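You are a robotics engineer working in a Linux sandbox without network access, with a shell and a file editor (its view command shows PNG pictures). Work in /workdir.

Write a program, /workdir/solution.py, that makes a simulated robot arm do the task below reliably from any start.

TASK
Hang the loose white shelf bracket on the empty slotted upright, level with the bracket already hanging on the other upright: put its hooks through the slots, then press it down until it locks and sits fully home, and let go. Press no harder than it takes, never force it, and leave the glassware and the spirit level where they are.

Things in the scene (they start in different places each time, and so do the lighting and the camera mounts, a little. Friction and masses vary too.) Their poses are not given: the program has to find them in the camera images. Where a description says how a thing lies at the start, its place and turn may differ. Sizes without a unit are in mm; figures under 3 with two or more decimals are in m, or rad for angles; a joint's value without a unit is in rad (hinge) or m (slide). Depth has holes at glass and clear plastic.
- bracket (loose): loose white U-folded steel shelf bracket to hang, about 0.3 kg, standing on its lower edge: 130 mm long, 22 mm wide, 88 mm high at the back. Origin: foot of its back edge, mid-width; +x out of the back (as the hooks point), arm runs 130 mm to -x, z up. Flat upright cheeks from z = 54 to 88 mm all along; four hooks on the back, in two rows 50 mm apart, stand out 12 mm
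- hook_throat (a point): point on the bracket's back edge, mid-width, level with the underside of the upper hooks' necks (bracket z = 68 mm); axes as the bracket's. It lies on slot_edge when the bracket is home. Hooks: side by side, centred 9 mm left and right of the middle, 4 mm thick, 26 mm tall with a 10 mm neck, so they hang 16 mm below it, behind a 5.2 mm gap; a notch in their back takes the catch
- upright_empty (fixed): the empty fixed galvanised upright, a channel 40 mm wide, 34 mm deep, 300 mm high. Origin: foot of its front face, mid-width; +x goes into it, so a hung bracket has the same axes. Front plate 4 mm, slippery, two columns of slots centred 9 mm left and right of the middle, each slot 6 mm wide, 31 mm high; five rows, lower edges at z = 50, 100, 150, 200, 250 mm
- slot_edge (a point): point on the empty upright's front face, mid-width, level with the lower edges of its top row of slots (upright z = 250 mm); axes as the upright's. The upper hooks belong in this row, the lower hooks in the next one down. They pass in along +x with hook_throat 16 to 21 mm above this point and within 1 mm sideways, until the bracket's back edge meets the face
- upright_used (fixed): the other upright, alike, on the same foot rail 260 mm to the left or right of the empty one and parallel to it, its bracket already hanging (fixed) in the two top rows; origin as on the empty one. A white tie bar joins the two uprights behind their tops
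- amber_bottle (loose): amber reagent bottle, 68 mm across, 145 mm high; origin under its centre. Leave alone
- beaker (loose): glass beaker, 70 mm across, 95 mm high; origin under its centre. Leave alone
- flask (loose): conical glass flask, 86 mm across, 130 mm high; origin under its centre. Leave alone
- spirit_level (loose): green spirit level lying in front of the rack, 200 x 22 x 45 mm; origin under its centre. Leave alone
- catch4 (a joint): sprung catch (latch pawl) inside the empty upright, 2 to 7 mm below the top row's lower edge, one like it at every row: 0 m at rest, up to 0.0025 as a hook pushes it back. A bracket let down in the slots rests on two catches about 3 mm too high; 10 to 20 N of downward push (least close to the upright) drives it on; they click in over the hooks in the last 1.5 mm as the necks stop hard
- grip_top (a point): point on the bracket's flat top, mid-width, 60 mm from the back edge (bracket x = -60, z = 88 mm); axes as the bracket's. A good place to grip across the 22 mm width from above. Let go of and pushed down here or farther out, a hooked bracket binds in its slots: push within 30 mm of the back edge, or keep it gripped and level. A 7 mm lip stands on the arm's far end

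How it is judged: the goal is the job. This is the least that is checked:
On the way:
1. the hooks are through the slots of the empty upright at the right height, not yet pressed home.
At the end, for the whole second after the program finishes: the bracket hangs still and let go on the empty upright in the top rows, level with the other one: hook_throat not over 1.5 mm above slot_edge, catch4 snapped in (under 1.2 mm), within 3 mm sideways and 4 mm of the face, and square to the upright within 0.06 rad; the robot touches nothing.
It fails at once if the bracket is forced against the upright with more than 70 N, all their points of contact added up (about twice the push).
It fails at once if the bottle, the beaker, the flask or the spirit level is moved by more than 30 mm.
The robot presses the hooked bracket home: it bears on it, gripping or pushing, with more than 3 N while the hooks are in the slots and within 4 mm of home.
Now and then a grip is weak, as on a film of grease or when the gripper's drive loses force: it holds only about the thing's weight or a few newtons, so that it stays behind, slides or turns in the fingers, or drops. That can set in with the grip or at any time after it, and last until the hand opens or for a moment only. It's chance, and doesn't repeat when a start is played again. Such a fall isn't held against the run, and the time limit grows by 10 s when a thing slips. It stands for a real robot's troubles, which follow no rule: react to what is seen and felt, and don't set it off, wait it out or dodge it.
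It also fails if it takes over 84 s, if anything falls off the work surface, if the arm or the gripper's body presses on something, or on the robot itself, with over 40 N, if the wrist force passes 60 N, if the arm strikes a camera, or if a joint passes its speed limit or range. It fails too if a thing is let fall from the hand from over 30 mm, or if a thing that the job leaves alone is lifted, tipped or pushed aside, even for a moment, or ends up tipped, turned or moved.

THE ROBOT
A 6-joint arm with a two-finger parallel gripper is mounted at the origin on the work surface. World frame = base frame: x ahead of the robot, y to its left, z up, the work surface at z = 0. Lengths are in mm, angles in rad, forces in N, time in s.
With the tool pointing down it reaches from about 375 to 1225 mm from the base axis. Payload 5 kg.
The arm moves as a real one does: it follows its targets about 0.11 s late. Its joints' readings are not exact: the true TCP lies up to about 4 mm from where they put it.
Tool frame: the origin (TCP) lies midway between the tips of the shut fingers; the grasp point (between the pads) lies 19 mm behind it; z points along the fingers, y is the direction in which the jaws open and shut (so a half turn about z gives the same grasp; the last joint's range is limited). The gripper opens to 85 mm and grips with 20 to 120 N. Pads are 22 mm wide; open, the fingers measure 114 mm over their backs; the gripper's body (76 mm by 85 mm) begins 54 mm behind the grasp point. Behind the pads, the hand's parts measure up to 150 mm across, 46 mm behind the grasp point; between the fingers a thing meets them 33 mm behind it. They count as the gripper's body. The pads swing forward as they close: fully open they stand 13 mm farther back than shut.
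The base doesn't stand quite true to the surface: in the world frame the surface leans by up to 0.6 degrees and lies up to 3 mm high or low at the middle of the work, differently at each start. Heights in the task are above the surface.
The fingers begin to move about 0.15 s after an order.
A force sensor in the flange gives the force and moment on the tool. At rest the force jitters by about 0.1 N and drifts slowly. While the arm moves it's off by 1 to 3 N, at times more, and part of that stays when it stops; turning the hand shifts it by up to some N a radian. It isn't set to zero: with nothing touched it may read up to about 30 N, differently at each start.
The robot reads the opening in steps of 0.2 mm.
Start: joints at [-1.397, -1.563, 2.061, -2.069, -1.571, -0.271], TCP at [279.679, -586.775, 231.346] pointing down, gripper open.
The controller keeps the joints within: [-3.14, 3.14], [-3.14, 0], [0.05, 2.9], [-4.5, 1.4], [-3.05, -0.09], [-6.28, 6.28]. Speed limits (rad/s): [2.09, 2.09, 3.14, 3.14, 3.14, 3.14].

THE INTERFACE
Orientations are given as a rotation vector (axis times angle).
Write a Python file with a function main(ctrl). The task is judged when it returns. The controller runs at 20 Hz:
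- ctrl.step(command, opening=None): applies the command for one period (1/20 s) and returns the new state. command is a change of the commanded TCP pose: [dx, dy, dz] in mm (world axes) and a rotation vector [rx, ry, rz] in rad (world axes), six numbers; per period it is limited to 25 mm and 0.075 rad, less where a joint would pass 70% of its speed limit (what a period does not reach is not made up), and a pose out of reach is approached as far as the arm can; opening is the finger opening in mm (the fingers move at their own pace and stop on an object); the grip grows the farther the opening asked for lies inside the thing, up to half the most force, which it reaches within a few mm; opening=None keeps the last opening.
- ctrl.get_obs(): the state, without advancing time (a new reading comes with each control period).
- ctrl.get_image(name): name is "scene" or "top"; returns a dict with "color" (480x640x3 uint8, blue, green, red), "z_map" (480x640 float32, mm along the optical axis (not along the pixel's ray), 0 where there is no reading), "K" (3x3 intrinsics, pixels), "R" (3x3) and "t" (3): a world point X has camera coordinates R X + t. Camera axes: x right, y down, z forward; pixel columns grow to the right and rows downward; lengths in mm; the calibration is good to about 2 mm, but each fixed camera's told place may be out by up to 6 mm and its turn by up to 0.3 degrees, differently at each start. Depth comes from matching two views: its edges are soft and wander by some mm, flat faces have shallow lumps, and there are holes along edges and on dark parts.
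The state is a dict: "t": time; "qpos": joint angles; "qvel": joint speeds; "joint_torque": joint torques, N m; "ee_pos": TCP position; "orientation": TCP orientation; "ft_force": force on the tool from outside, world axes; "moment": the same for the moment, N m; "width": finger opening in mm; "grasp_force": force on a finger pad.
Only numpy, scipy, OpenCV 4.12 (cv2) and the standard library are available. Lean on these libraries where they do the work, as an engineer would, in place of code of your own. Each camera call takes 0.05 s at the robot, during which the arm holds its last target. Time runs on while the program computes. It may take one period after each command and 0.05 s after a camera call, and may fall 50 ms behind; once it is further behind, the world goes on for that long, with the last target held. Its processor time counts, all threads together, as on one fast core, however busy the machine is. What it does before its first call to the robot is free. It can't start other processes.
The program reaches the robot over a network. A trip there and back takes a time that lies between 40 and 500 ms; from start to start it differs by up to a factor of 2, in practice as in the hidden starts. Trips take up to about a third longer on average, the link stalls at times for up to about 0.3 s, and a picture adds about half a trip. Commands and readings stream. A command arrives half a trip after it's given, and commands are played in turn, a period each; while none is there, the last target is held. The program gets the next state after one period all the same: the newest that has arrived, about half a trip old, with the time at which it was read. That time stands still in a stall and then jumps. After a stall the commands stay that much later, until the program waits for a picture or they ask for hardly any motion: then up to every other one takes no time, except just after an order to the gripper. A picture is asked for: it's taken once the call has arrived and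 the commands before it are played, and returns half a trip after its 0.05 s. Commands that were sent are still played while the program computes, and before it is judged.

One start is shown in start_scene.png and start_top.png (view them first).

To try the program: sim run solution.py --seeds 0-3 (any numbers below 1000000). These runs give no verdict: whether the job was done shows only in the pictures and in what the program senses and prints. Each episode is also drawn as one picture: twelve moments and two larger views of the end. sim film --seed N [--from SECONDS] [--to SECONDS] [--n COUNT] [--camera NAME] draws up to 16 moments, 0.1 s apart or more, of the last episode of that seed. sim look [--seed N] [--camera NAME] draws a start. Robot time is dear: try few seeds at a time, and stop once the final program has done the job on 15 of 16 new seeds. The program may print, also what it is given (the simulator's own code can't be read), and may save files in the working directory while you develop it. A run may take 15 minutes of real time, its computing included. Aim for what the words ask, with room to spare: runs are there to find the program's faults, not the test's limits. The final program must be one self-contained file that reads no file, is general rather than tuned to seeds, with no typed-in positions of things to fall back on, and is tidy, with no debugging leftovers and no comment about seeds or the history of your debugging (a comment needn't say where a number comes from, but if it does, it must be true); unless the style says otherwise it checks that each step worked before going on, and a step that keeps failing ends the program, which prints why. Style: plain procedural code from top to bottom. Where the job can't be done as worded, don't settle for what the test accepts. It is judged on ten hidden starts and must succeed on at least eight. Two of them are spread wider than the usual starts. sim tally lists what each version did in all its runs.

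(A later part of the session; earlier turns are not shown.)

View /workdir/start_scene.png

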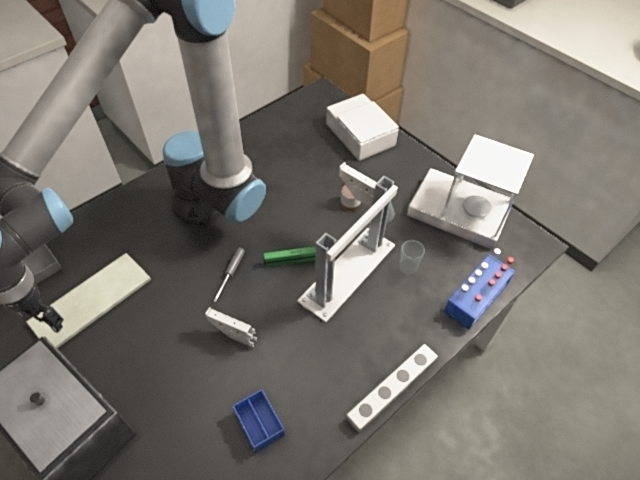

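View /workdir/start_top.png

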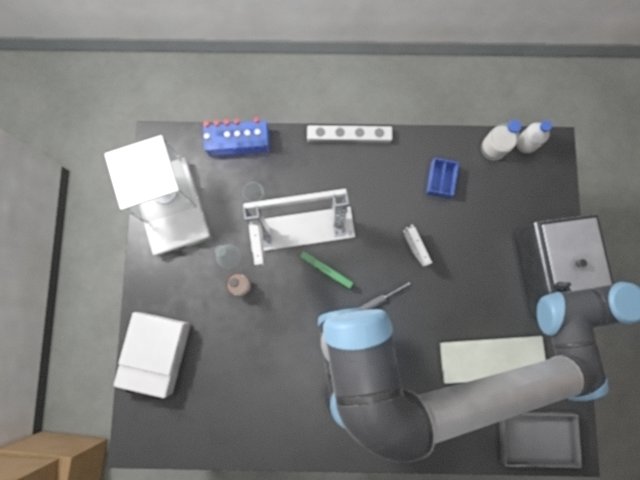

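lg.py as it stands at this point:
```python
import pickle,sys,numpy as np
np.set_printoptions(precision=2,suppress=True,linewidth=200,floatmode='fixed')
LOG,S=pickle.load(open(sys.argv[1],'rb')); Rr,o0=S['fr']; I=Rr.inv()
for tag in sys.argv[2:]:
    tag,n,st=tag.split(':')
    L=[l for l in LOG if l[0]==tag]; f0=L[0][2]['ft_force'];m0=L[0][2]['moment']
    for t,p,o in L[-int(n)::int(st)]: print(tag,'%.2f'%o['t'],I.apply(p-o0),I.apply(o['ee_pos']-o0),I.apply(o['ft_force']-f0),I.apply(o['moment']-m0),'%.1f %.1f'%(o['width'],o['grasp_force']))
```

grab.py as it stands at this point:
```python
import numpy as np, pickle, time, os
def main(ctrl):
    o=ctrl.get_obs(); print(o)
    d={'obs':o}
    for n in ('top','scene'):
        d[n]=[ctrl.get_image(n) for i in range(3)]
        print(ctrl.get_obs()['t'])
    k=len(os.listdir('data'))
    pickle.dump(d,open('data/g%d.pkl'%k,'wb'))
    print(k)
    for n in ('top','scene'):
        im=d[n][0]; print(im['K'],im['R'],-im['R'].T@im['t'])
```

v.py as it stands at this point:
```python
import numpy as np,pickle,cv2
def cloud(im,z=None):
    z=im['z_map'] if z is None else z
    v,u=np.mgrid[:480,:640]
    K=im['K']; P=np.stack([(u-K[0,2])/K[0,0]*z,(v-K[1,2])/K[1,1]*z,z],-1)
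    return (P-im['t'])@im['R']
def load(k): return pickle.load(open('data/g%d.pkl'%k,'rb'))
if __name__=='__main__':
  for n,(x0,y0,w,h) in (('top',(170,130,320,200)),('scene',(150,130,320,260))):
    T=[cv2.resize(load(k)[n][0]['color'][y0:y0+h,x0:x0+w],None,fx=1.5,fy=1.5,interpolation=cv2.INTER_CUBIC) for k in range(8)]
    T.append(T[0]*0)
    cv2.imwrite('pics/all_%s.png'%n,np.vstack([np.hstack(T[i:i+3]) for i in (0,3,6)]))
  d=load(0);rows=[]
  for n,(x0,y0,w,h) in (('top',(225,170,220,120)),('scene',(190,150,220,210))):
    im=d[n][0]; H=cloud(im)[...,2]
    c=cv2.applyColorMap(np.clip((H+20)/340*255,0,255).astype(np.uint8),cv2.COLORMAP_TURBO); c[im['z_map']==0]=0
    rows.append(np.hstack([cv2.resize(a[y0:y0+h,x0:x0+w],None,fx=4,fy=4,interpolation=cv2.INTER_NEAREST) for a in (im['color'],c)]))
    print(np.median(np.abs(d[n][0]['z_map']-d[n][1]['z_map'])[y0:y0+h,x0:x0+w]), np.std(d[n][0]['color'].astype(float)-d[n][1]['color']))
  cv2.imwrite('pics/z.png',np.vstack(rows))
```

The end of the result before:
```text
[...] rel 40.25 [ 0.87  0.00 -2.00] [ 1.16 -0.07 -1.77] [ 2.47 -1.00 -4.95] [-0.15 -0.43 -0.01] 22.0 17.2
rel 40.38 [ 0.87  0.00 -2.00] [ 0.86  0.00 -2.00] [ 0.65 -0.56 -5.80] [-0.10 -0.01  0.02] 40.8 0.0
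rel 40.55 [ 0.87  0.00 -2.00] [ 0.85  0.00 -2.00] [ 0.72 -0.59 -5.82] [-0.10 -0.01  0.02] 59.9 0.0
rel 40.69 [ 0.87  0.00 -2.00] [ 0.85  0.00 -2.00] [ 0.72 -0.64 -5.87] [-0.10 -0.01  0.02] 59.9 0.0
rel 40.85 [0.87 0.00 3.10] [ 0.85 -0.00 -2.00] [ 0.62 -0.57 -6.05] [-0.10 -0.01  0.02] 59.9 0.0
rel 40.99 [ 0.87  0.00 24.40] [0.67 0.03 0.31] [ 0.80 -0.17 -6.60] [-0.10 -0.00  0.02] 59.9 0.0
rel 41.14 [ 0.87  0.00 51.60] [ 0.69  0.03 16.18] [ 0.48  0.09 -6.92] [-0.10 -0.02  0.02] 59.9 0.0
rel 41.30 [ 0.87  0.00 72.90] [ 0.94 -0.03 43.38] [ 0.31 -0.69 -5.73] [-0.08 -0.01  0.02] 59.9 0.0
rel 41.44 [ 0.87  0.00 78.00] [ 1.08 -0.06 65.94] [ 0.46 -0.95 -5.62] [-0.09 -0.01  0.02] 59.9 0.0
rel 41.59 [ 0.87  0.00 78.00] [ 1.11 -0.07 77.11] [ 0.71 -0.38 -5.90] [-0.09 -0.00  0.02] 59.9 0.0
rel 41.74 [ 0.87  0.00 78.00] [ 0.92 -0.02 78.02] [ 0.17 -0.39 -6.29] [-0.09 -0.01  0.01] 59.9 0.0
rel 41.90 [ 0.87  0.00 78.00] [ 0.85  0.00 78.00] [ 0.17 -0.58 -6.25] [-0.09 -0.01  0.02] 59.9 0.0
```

```bash
cd /workdir; sim run exp1.py --seeds 2; python3 lg.py data/e9.pkl top:14:1 front:14:1 in:14:1 press:60:1 rel:50:3
```

```text
seed 2: ran (42.59 s)
  peaks (forces smoothed over 0.04 s; joint_speed as a share of its limit): {'wrist_N': 37.06, 'joint_speed': 0.41}
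  printed:
    [[582.57  52.87  -0.18]
     [572.76  58.73  -0.18]] [[ 545.78 -259.79    0.61]
     [ 542.33 -255.3     0.54]]
    top 12.65 [518.04 -66.41 360.69] [517.81 -66.29 360.09] [-1.77  0.67  9.98]
    front 17.8 [485.62 -59.09 247.75] [487.12 -59.63 249.  ] [-24.47   3.55   4.45]
    left 22.8083 [503.42 -36.23 260.85] [503.59 -36.94 261.21] [ 1.98 10.83  1.14]
    right 26.15 [492.52 -95.9  260.46] [492.88 -95.32 260.67] [ -3.9  -12.61  -1.27]
    xyz -1.11803204368824 -4.2004366863690095 0.5490529574315701 61.895001541764984
    in 31.2417 [496.43 -65.45 260.17] [497.95 -66.01 261.44] [-24.95   4.42   4.54]
    -0.12740766659889102
    press 39.1833 [496.01 -65.73 241.92] [495.56 -65.38 240.45] [-20.89   5.27  33.74]
    -0.7394902450512765
seed 2 drawn, picture: /workdir/pics/film_10_2.png
1 run
top 12.01 [ 21.12   4.20 118.65] [ 20.96   4.24 119.47] [0.11 0.30 1.10] [-0.03  0.01  0.00] 21.3 59.1
top 12.05 [ 21.12   4.20 118.35] [ 20.96   4.24 119.22] [0.35 0.34 0.79] [-0.02 -0.00  0.01] 21.3 59.1
top 12.11 [ 21.12   4.20 118.05] [ 20.96   4.24 118.87] [-0.02  0.53  0.31] [-0.02  0.01 -0.00] 21.3 59.1
top 12.16 [ 21.12   4.20 117.75] [ 20.96   4.24 118.57] [-0.11  0.68  0.34] [-0.02  0.00  0.00] 21.3 59.1
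top 12.21 [ 21.12   4.20 117.45] [ 20.96   4.24 118.27] [0.26 0.35 0.32] [-0.01 -0.00  0.00] 21.3 59.1
top 12.26 [ 21.12   4.20 117.15] [ 20.97   4.24 118.00] [-0.58  0.39  3.80] [-0.00  0.06  0.01] 21.3 59.4
top 12.30 [ 21.12   4.20 117.15] [ 21.07   4.21 117.94] [-0.77  0.71  5.32] [0.01 0.11 0.00] 21.3 59.5
top 12.35 [ 21.12   4.20 117.15] [ 21.17   4.18 117.85] [-0.99  0.57  7.59] [0.02 0.18 0.02] 21.3 59.8
top 12.40 [ 21.12   4.20 117.15] [ 21.27   4.16 117.78] [-1.64  0.72  9.63] [0.05 0.24 0.01] 21.5 60.0
top 12.45 [ 21.12   4.20 117.15] [ 21.33   4.14 117.75] [-1.73  0.69  9.84] [0.06 0.25 0.01] 21.5 60.1
top 12.51 [ 21.12   4.20 117.15] [ 21.36   4.14 117.75] [-1.80  0.62 10.06] [0.07 0.26 0.01] 21.5 60.1
top 12.55 [ 21.12   4.20 117.15] [ 21.37   4.13 117.75] [-1.79  0.50  9.87] [0.06 0.25 0.02] 21.5 60.1
top 12.60 [ 21.12   4.20 117.15] [ 21.37   4.14 117.75] [-1.92  0.57  9.87] [0.07 0.28 0.01] 21.5 60.1
top 12.65 [ 21.12   4.20 117.15] [ 21.37   4.13 117.75] [-1.92  0.64  9.92] [0.08 0.28 0.02] 21.5 60.1
front 17.16 [-11.58   4.20   6.00] [-13.43   4.26   5.72] [-1.05 -0.63 -0.59] [ 0.01 -0.00  0.00] 21.3 59.2
front 17.21 [-11.28   4.20   6.00] [-13.14   4.26   5.73] [-1.06 -0.36 -0.92] [ 0.01  0.01 -0.00] 21.3 59.2
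front 17.25 [-10.98   4.20   6.00] [-12.90   4.26   5.73] [-0.63 -0.48 -0.88] [ 0.01 -0.00  0.01] 21.3 59.2
front 17.30 [-10.68   4.20   6.00] [-12.60   4.26   5.73] [-0.75 -0.44 -0.69] [0.01 0.01 0.01] 21.3 59.2
front 17.36 [-10.38   4.20   6.00] [-12.25   4.26   5.73] [-1.03 -0.20 -0.39] [ 0.02  0.00 -0.01] 21.3 59.2
front 17.41 [-10.08   4.20   6.00] [-12.00   4.26   5.70] [-5.50 -0.63  0.04] [-0.11  1.15  0.02] 21.3 59.1
front 17.45 [-10.08   4.20   6.00] [-11.94   4.28   5.57] [-8.40 -0.52  0.41] [-0.04  1.96  0.05] 21.3 59.0
front 17.51 [-10.08   4.20   6.00] [-11.86   4.31   5.38] [-12.93  -0.88   1.35] [-0.08  3.17  0.10] 21.3 59.0
front 17.55 [-10.08   4.20   6.00] [-11.80   4.34   5.24] [-16.60  -0.84   2.24] [-0.10  4.02  0.11] 21.3 58.9
front 17.60 [-10.08   4.20   6.00] [-11.73   4.37   5.07] [-20.29  -1.16   3.37] [-0.11  5.06  0.14] 21.3 58.8
front 17.66 [-10.08   4.20   6.00] [-11.67   4.41   4.89] [-23.58  -1.13   3.65] [-0.10  5.84  0.18] 21.3 58.6
front 17.71 [-10.08   4.20   6.00] [-11.66   4.44   4.80] [-24.05  -1.36   3.83] [-0.10  6.03  0.18] 21.3 58.6
front 17.75 [-10.08   4.20   6.00] [-11.65   4.45   4.76] [-24.75  -0.98   3.85] [-0.12  6.11  0.19] 21.3 58.6
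front 17.80 [-10.08   4.20   6.00] [-11.65   4.45   4.75] [-24.80  -1.21   4.27] [-0.13  6.16  0.18] 21.3 58.6
in 30.58 [ 0.20 -0.00 18.50] [-1.53  0.06 18.23] [ 0.08  0.57 -0.07] [ 0.00 -0.00  0.01] 21.3 60.4
in 30.64 [ 0.50  0.00 18.50] [-1.17  0.06 18.22] [-0.38  0.26  0.04] [ 0.00 -0.01  0.00] 21.3 60.4
in 30.69 [ 0.80  0.00 18.50] [-0.87  0.06 18.22] [-0.50  0.50 -0.12] [ 0.00 -0.01 -0.00] 21.3 60.4
in 30.74 [ 1.10  0.00 18.50] [-0.58  0.06 18.22] [-0.14  0.58 -0.20] [ 0.00 -0.01 -0.00] 21.3 60.4
in 30.79 [ 1.40  0.00 18.50] [-0.27  0.06 18.23] [-0.44  0.76 -0.19] [-0.00  0.05  0.00] 21.3 60.4
in 30.84 [ 1.70  0.00 18.50] [-0.13  0.06 18.12] [-6.66  0.31  1.09] [-0.05  1.58  0.04] 21.3 60.4
in 30.89 [ 1.70  0.00 18.50] [-0.06  0.10 17.96] [-11.05   0.14   1.83] [-0.06  2.63  0.08] 21.3 60.4
in 30.94 [ 1.70  0.00 18.50] [ 0.00  0.14 17.78] [-15.17  -0.13   2.72] [-0.07  3.69  0.11] 21.3 60.4
in 30.99 [ 1.70  0.00 18.50] [ 0.06  0.18 17.60] [-19.65  -0.37   3.21] [-0.08  4.80  0.12] 21.3 60.3
in 31.03 [ 1.70  0.00 18.50] [ 0.09  0.20 17.45] [-23.10  -0.08   3.94] [-0.08  5.63  0.14] 21.3 60.4
in 31.09 [ 1.70  0.00 18.50] [ 0.11  0.24 17.31] [-24.54  -0.08   4.38] [-0.09  6.02  0.14] 21.3 60.4
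in 31.13 [ 1.70  0.00 18.50] [ 0.11  0.25 17.26] [-24.90  -0.14   4.44] [-0.10  6.12  0.14] 21.3 60.4
in 31.18 [ 1.70  0.00 18.50] [ 0.11  0.26 17.23] [-25.20  -0.27   4.32] [-0.10  6.16  0.14] 21.3 60.4
in 31.24 [ 1.70  0.00 18.50] [ 0.11  0.26 17.23] [-25.25  -0.19   4.70] [-0.12  6.18  0.14] 21.3 60.4
press 36.23 [-0.73  0.00  5.15] [-0.78  0.03  5.91] [1.77 0.04 0.77] [-0.00 -0.53  0.01] 21.3 60.3
press 36.29 [-0.73  0.00  5.00] [-0.79  0.03  5.73] [1.55 0.08 0.87] [-0.01 -0.54  0.02] 21.3 60.3
press 36.34 [-0.73  0.00  4.85] [-0.78  0.03  5.58] [1.50 0.10 0.94] [-0.00 -0.54  0.01] 21.3 60.3
press 36.38 [-0.73  0.00  4.70] [-0.78  0.03  5.46] [1.29 0.07 0.79] [-0.00 -0.54  0.01] 21.3 60.3
press 36.43 [-0.73  0.00  4.55] [-0.78  0.03  5.31] [ 1.27 -0.31  0.92] [-0.00 -0.54  0.01] 21.3 60.3
press 36.49 [-0.73  0.00  4.40] [-0.78  0.03  5.13] [ 1.07 -0.17  0.99] [-0.01 -0.55  0.01] 21.3 60.3
press 36.54 [-0.73  0.00  4.25] [-0.78  0.03  4.98] [ 1.34 -0.32  1.35] [-0.00 -0.54  0.02] 21.3 60.3
press 36.58 [-0.73  0.00  4.10] [-0.78  0.03  4.86] [ 1.54 -0.25  1.00] [ 0.00 -0.54  0.01] 21.3 60.3
press 36.64 [-0.73  0.00  3.95] [-0.78  0.03  4.68] [ 1.48 -0.51  0.84] [ 0.00 -0.55  0.02] 21.3 60.3
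press 36.69 [-0.73  0.00  3.80] [-0.78  0.03  4.53] [ 1.26 -0.34  1.28] [-0.01 -0.55  0.02] 21.3 60.3
press 36.74 [-0.73  0.00  3.65] [-0.78  0.03  4.38] [ 1.55 -0.27  1.31] [-0.01 -0.54  0.02] 21.3 60.3
press 36.78 [-0.73  0.00  3.50] [-0.78  0.03  4.26] [ 1.84 -0.13  1.05] [-0.00 -0.54  0.02] 21.3 60.3
press 36.84 [-0.73  0.00  3.35] [-0.78  0.03  4.08] [ 1.62 -0.05  0.73] [ 0.00 -0.55  0.02] 21.3 60.3
press 36.89 [-0.73  0.00  3.20] [-0.78  0.03  3.93] [ 1.82 -0.44  0.96] [-0.00 -0.55  0.02] 21.3 60.3
press 36.94 [-0.73  0.00  3.05] [-0.78  0.03  3.78] [ 2.03 -0.27  1.05] [-0.00 -0.55  0.03] 21.3 60.3
press 36.98 [-0.73  0.00  2.90] [-0.78  0.03  3.66] [ 1.33 -0.17  1.53] [ 0.00 -0.42  0.03] 21.3 60.3
press 37.03 [-0.73  0.00  2.75] [-0.80  0.03  3.52] [-0.06 -0.22  2.87] [ 0.02 -0.09  0.03] 21.3 60.4
press 37.08 [-0.73  0.00  2.60] [-0.81  0.02  3.39] [-0.99  0.08  3.56] [0.02 0.17 0.03] 21.3 60.6
press 37.14 [-0.73  0.00  2.45] [-0.82  0.02  3.24] [-2.51  0.20  5.06] [0.03 0.54 0.04] 21.3 60.8
press 37.19 [-0.73  0.00  2.30] [-0.83  0.01  3.13] [-3.69 -0.28  6.57] [0.03 0.86 0.05] 21.3 60.9
press 37.24 [-0.73  0.00  2.15] [-0.83  0.00  3.02] [-4.25  0.16  6.81] [0.04 0.97 0.05] 21.3 61.0
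press 37.28 [-0.73  0.00  2.00] [-0.83  0.00  2.91] [-4.57  0.30  7.32] [0.03 1.07 0.06] 21.3 61.0
press 37.34 [-0.73  0.00  1.85] [-0.84  0.00  2.74] [-4.60  0.42  6.86] [0.02 1.05 0.07] 21.3 60.9
press 37.39 [-0.73  0.00  1.70] [-0.85  0.00  2.58] [-5.27  0.58  7.49] [0.04 1.17 0.07] 21.3 60.9
press 37.44 [-0.73  0.00  1.55] [-0.86  0.00  2.44] [-6.16  0.37  8.09] [0.07 1.36 0.07] 21.3 60.9
press 37.49 [-0.73  0.00  1.40] [-0.86  0.00  2.31] [-6.58  0.21  8.80] [0.07 1.52 0.07] 21.3 61.0
press 37.54 [-0.73  0.00  1.25] [-0.86 -0.00  2.19] [-7.57  0.37  9.65] [0.07 1.67 0.06] 21.3 61.1
press 37.58 [-0.73  0.00  1.10] [-0.86 -0.00  2.08] [-7.67  0.31 10.29] [0.08 1.79 0.06] 21.3 61.2
press 37.59 [-0.73  0.00  0.95] [-0.87 -0.01  2.05] [-7.71  0.05 10.41] [0.07 1.81 0.07] 21.3 61.2
press 37.59 [-0.73  0.00  0.80] [-0.87 -0.01  2.05] [-7.71  0.05 10.41] [0.07 1.81 0.07] 21.3 61.2
press 37.59 [-0.73  0.00  0.65] [-0.87 -0.01  2.05] [-7.71  0.05 10.41] [0.07 1.81 0.07] 21.3 61.2
press 37.59 [-0.73  0.00  0.50] [-0.87 -0.01  2.05] [-7.71  0.05 10.41] [0.07 1.81 0.07] 21.3 61.2
press 37.83 [-0.73  0.00  0.35] [-0.83 -0.03  1.46] [-9.37  0.21 12.75] [0.09 2.22 0.07] 21.3 61.5
press 37.89 [-0.73  0.00  0.20] [-0.83 -0.03  1.38] [-9.72  0.04 13.27] [0.11 2.25 0.07] 21.3 61.6
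press 37.94 [-0.73  0.00  0.05] [-0.81 -0.03  1.32] [-10.04   0.11  13.87] [0.12 2.27 0.08] 21.3 61.7
press 37.98 [-0.73  0.00 -0.10] [-0.80 -0.04  1.24] [-10.29   0.24  14.04] [0.11 2.35 0.07] 21.3 61.7
press 38.04 [-0.73  0.00 -0.25] [-0.79 -0.04  1.11] [-10.64   0.15  14.29] [0.11 2.41 0.07] 21.3 61.7
press 38.09 [-0.73  0.00 -0.40] [-0.78 -0.05  0.98] [-10.83   0.07  14.51] [0.12 2.46 0.07] 21.3 61.8
press 38.14 [-0.73  0.00 -0.55] [-0.77 -0.00  0.67] [ 2.97 -0.28 -0.24] [-0.07 -0.80  0.02] 21.3 60.2
press 38.19 [-0.73  0.00 -0.70] [-0.77  0.03  0.34] [2.02 0.01 0.63] [-0.01 -0.59  0.02] 21.3 60.4
press 38.24 [-0.73  0.00 -0.85] [-0.77  0.03  0.13] [ 1.87 -0.26  1.01] [-0.01 -0.60  0.02] 21.3 60.4
press 38.28 [-0.73  0.00 -1.00] [-0.77  0.03 -0.01] [ 1.78 -0.63  0.92] [-0.00 -0.59  0.02] 21.3 60.4
press 38.33 [-0.73  0.00 -1.15] [-0.77  0.03 -0.16] [0.04 0.03 3.70] [ 0.04 -0.14  0.01] 21.3 60.5
press 38.38 [-0.73  0.00 -1.30] [-0.73  0.01 -0.22] [-0.51  0.05  4.93] [ 0.03 -0.07  0.01] 21.3 60.7
press 38.43 [-0.73  0.00 -1.45] [-0.68 -0.01 -0.29] [-0.59 -0.19  5.78] [ 0.02 -0.06  0.01] 21.3 60.8
press 38.49 [-0.73  0.00 -1.60] [-0.61 -0.03 -0.36] [-0.93 -0.47  6.76] [ 0.04 -0.05  0.01] 21.3 61.0
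press 38.54 [-0.73  0.00 -1.75] [-0.56 -0.05 -0.43] [-1.18  0.17  7.70] [ 0.04 -0.05  0.01] 21.3 61.1
press 38.59 [-0.73  0.00 -1.90] [-0.50 -0.06 -0.50] [-1.21  0.15  8.91] [ 0.04 -0.05  0.01] 21.3 61.3
press 38.63 [-0.73  0.00 -2.05] [-0.45 -0.08 -0.55] [-1.49  0.29  9.67] [ 0.05 -0.04  0.02] 21.3 61.4
press 38.69 [-0.73  0.00 -2.20] [-0.38 -0.10 -0.63] [-1.84  0.14 10.70] [ 0.05 -0.05  0.01] 21.3 61.5
press 38.74 [-0.73  0.00 -2.35] [-0.32 -0.11 -0.70] [-2.46  0.36 12.17] [0.06 0.06 0.02] 21.3 61.7
press 38.78 [-0.73  0.00 -2.50] [-0.29 -0.13 -0.74] [-5.02  0.60 15.16] [0.11 0.77 0.05] 21.3 62.0
press 38.83 [-0.73  0.00 -2.50] [-0.29 -0.15 -0.79] [-7.42  0.70 17.85] [0.15 1.42 0.07] 21.3 62.2
press 38.89 [-0.73  0.00 -2.50] [-0.28 -0.17 -0.85] [-10.55   0.89  21.30] [0.20 2.17 0.10] 21.3 62.5
press 38.94 [-0.73  0.00 -2.50] [-0.27 -0.19 -0.89] [-13.02   0.98  24.56] [0.24 2.83 0.12] 21.3 62.7
press 38.98 [-0.73  0.00 -2.50] [-0.26 -0.20 -0.92] [-15.17   1.16  26.87] [0.28 3.38 0.14] 21.3 62.9
press 39.04 [-0.73  0.00 -2.50] [-0.25 -0.22 -0.98] [-18.12   1.31  30.14] [0.33 4.14 0.16] 21.3 63.2
press 39.09 [-0.73  0.00 -2.50] [-0.24 -0.24 -1.01] [-20.35   1.44  32.77] [0.38 4.74 0.18] 21.3 63.5
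press 39.14 [-0.73  0.00 -2.50] [-0.23 -0.25 -1.02] [-21.43   1.60  33.64] [0.41 4.96 0.19] 21.3 63.6
press 39.18 [-0.73  0.00 -2.50] [-0.23 -0.25 -1.03] [-21.56   1.79  33.90] [0.42 5.01 0.20] 21.3 63.6
rel 39.24 [-0.73  0.00 -2.25] [-0.23 -0.25 -1.03] [0.00 0.00 0.00] [0.00 0.00 0.00] 21.3 63.6
rel 39.39 [-0.73  0.00 -2.00] [-0.24 -0.24 -0.97] [ 3.45 -0.00 -4.21] [-0.07 -0.92 -0.03] 21.3 63.5
rel 39.53 [-0.73  0.00 -2.00] [-0.25 -0.20 -0.89] [  9.07  -0.60 -10.61] [-0.23 -2.31 -0.07] 21.3 62.8
rel 39.69 [-0.73  0.00 -2.00] [-0.74  0.00 -1.94] [ 21.63  -1.51 -29.92] [-0.42 -5.04 -0.20] 42.2 0.0
rel 39.84 [-0.73  0.00 -2.00] [-0.74  0.00 -1.99] [ 21.47  -1.74 -30.27] [-0.41 -5.05 -0.20] 59.9 0.0
rel 39.99 [-0.73  0.00 -2.00] [-0.74 -0.00 -2.00] [ 21.67  -1.56 -30.21] [-0.42 -5.05 -0.21] 59.9 0.0
rel 40.14 [-0.73  0.00  3.10] [-0.74  0.00 -2.00] [ 21.68  -1.76 -30.30] [-0.42 -5.05 -0.20] 59.9 0.0
rel 40.28 [-0.73  0.00 24.40] [-0.91  0.03 -0.11] [ 21.95  -1.50 -31.96] [-0.41 -5.04 -0.19] 59.9 0.0
rel 40.38 [-0.73  0.00 51.60] [-0.97  0.03  8.26] [ 22.07  -1.19 -32.57] [-0.40 -5.05 -0.19] 59.9 0.0
rel 40.59 [-0.73  0.00 72.90] [-0.67 -0.03 41.88] [ 22.43  -1.46 -31.60] [-0.40 -5.04 -0.19] 59.9 0.0
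rel 40.73 [-0.73  0.00 78.00] [-0.52 -0.06 64.85] [ 22.04  -1.22 -29.18] [-0.40 -5.04 -0.19] 59.9 0.0
rel 40.88 [-0.73  0.00 78.00] [-0.48 -0.07 76.90] [ 21.97  -1.18 -30.16] [-0.40 -5.05 -0.20] 59.9 0.0
rel 41.04 [-0.73  0.00 78.00] [-0.68 -0.02 78.02] [ 22.06  -1.53 -31.15] [-0.40 -5.04 -0.19] 59.9 0.0
rel 41.19 [-0.73  0.00 78.00] [-0.74 -0.00 78.00] [ 22.05  -1.65 -30.95] [-0.40 -5.04 -0.19] 59.9 0.0
```

```bash
cd /workdir; mkdir -p exp; mv data/e*.pkl exp/; cat > grab.py <<'E'
import pickle, time
def main(ctrl):
    d={n:[ctrl.get_image(n) for i in range(3)] for n in ('top','scene')}
    pickle.dump(d,open('data/h%d.pkl'%(d['top'][0]['t'][2]*1000),'wb'))
E
sim run grab.py --seeds 8-27 | grep -c ran; i=8; for f in data/h*.pkl; do mv $f data/g$i.pkl; i=$((i+1)); done
python3 - <<'E'
from v import *
T=[cv2.resize(load(k)['top'][0]['color'][110:360,180:520],None,fx=1.1,fy=1.1) for k in range(8,28)]
cv2.imwrite('pics/all_top.png',np.vstack([np.hstack(T[i:i+5]) for i in range(0,20,5)]))
LOG,S=pickle.load(open('exp/e9.pkl','rb'));rows=[]
for im in S['im']:
    p=im['K']@(im['R']@[490,-65,270]+im['t']);u,v=(p[:2]/p[2]).astype(int)
    H=cloud(im)[...,2];c=cv2.applyColorMap(np.clip((H-200)/150*255,0,255).astype(np.uint8),cv2.COLORMAP_TURBO); c[im['z_map']==0]=0
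    rows.append(np.hstack([cv2.resize(a[v-50:v+50,u-50:u+50],None,fx=5,fy=5,interpolation=cv2.INTER_NEAREST) for a in (im['color'],c)]))
cv2.imwrite('pics/z.png',np.vstack(rows))
E
```

View /workdir/pics/all_top.png

View /workdir/pics/z.png

```text
20
```

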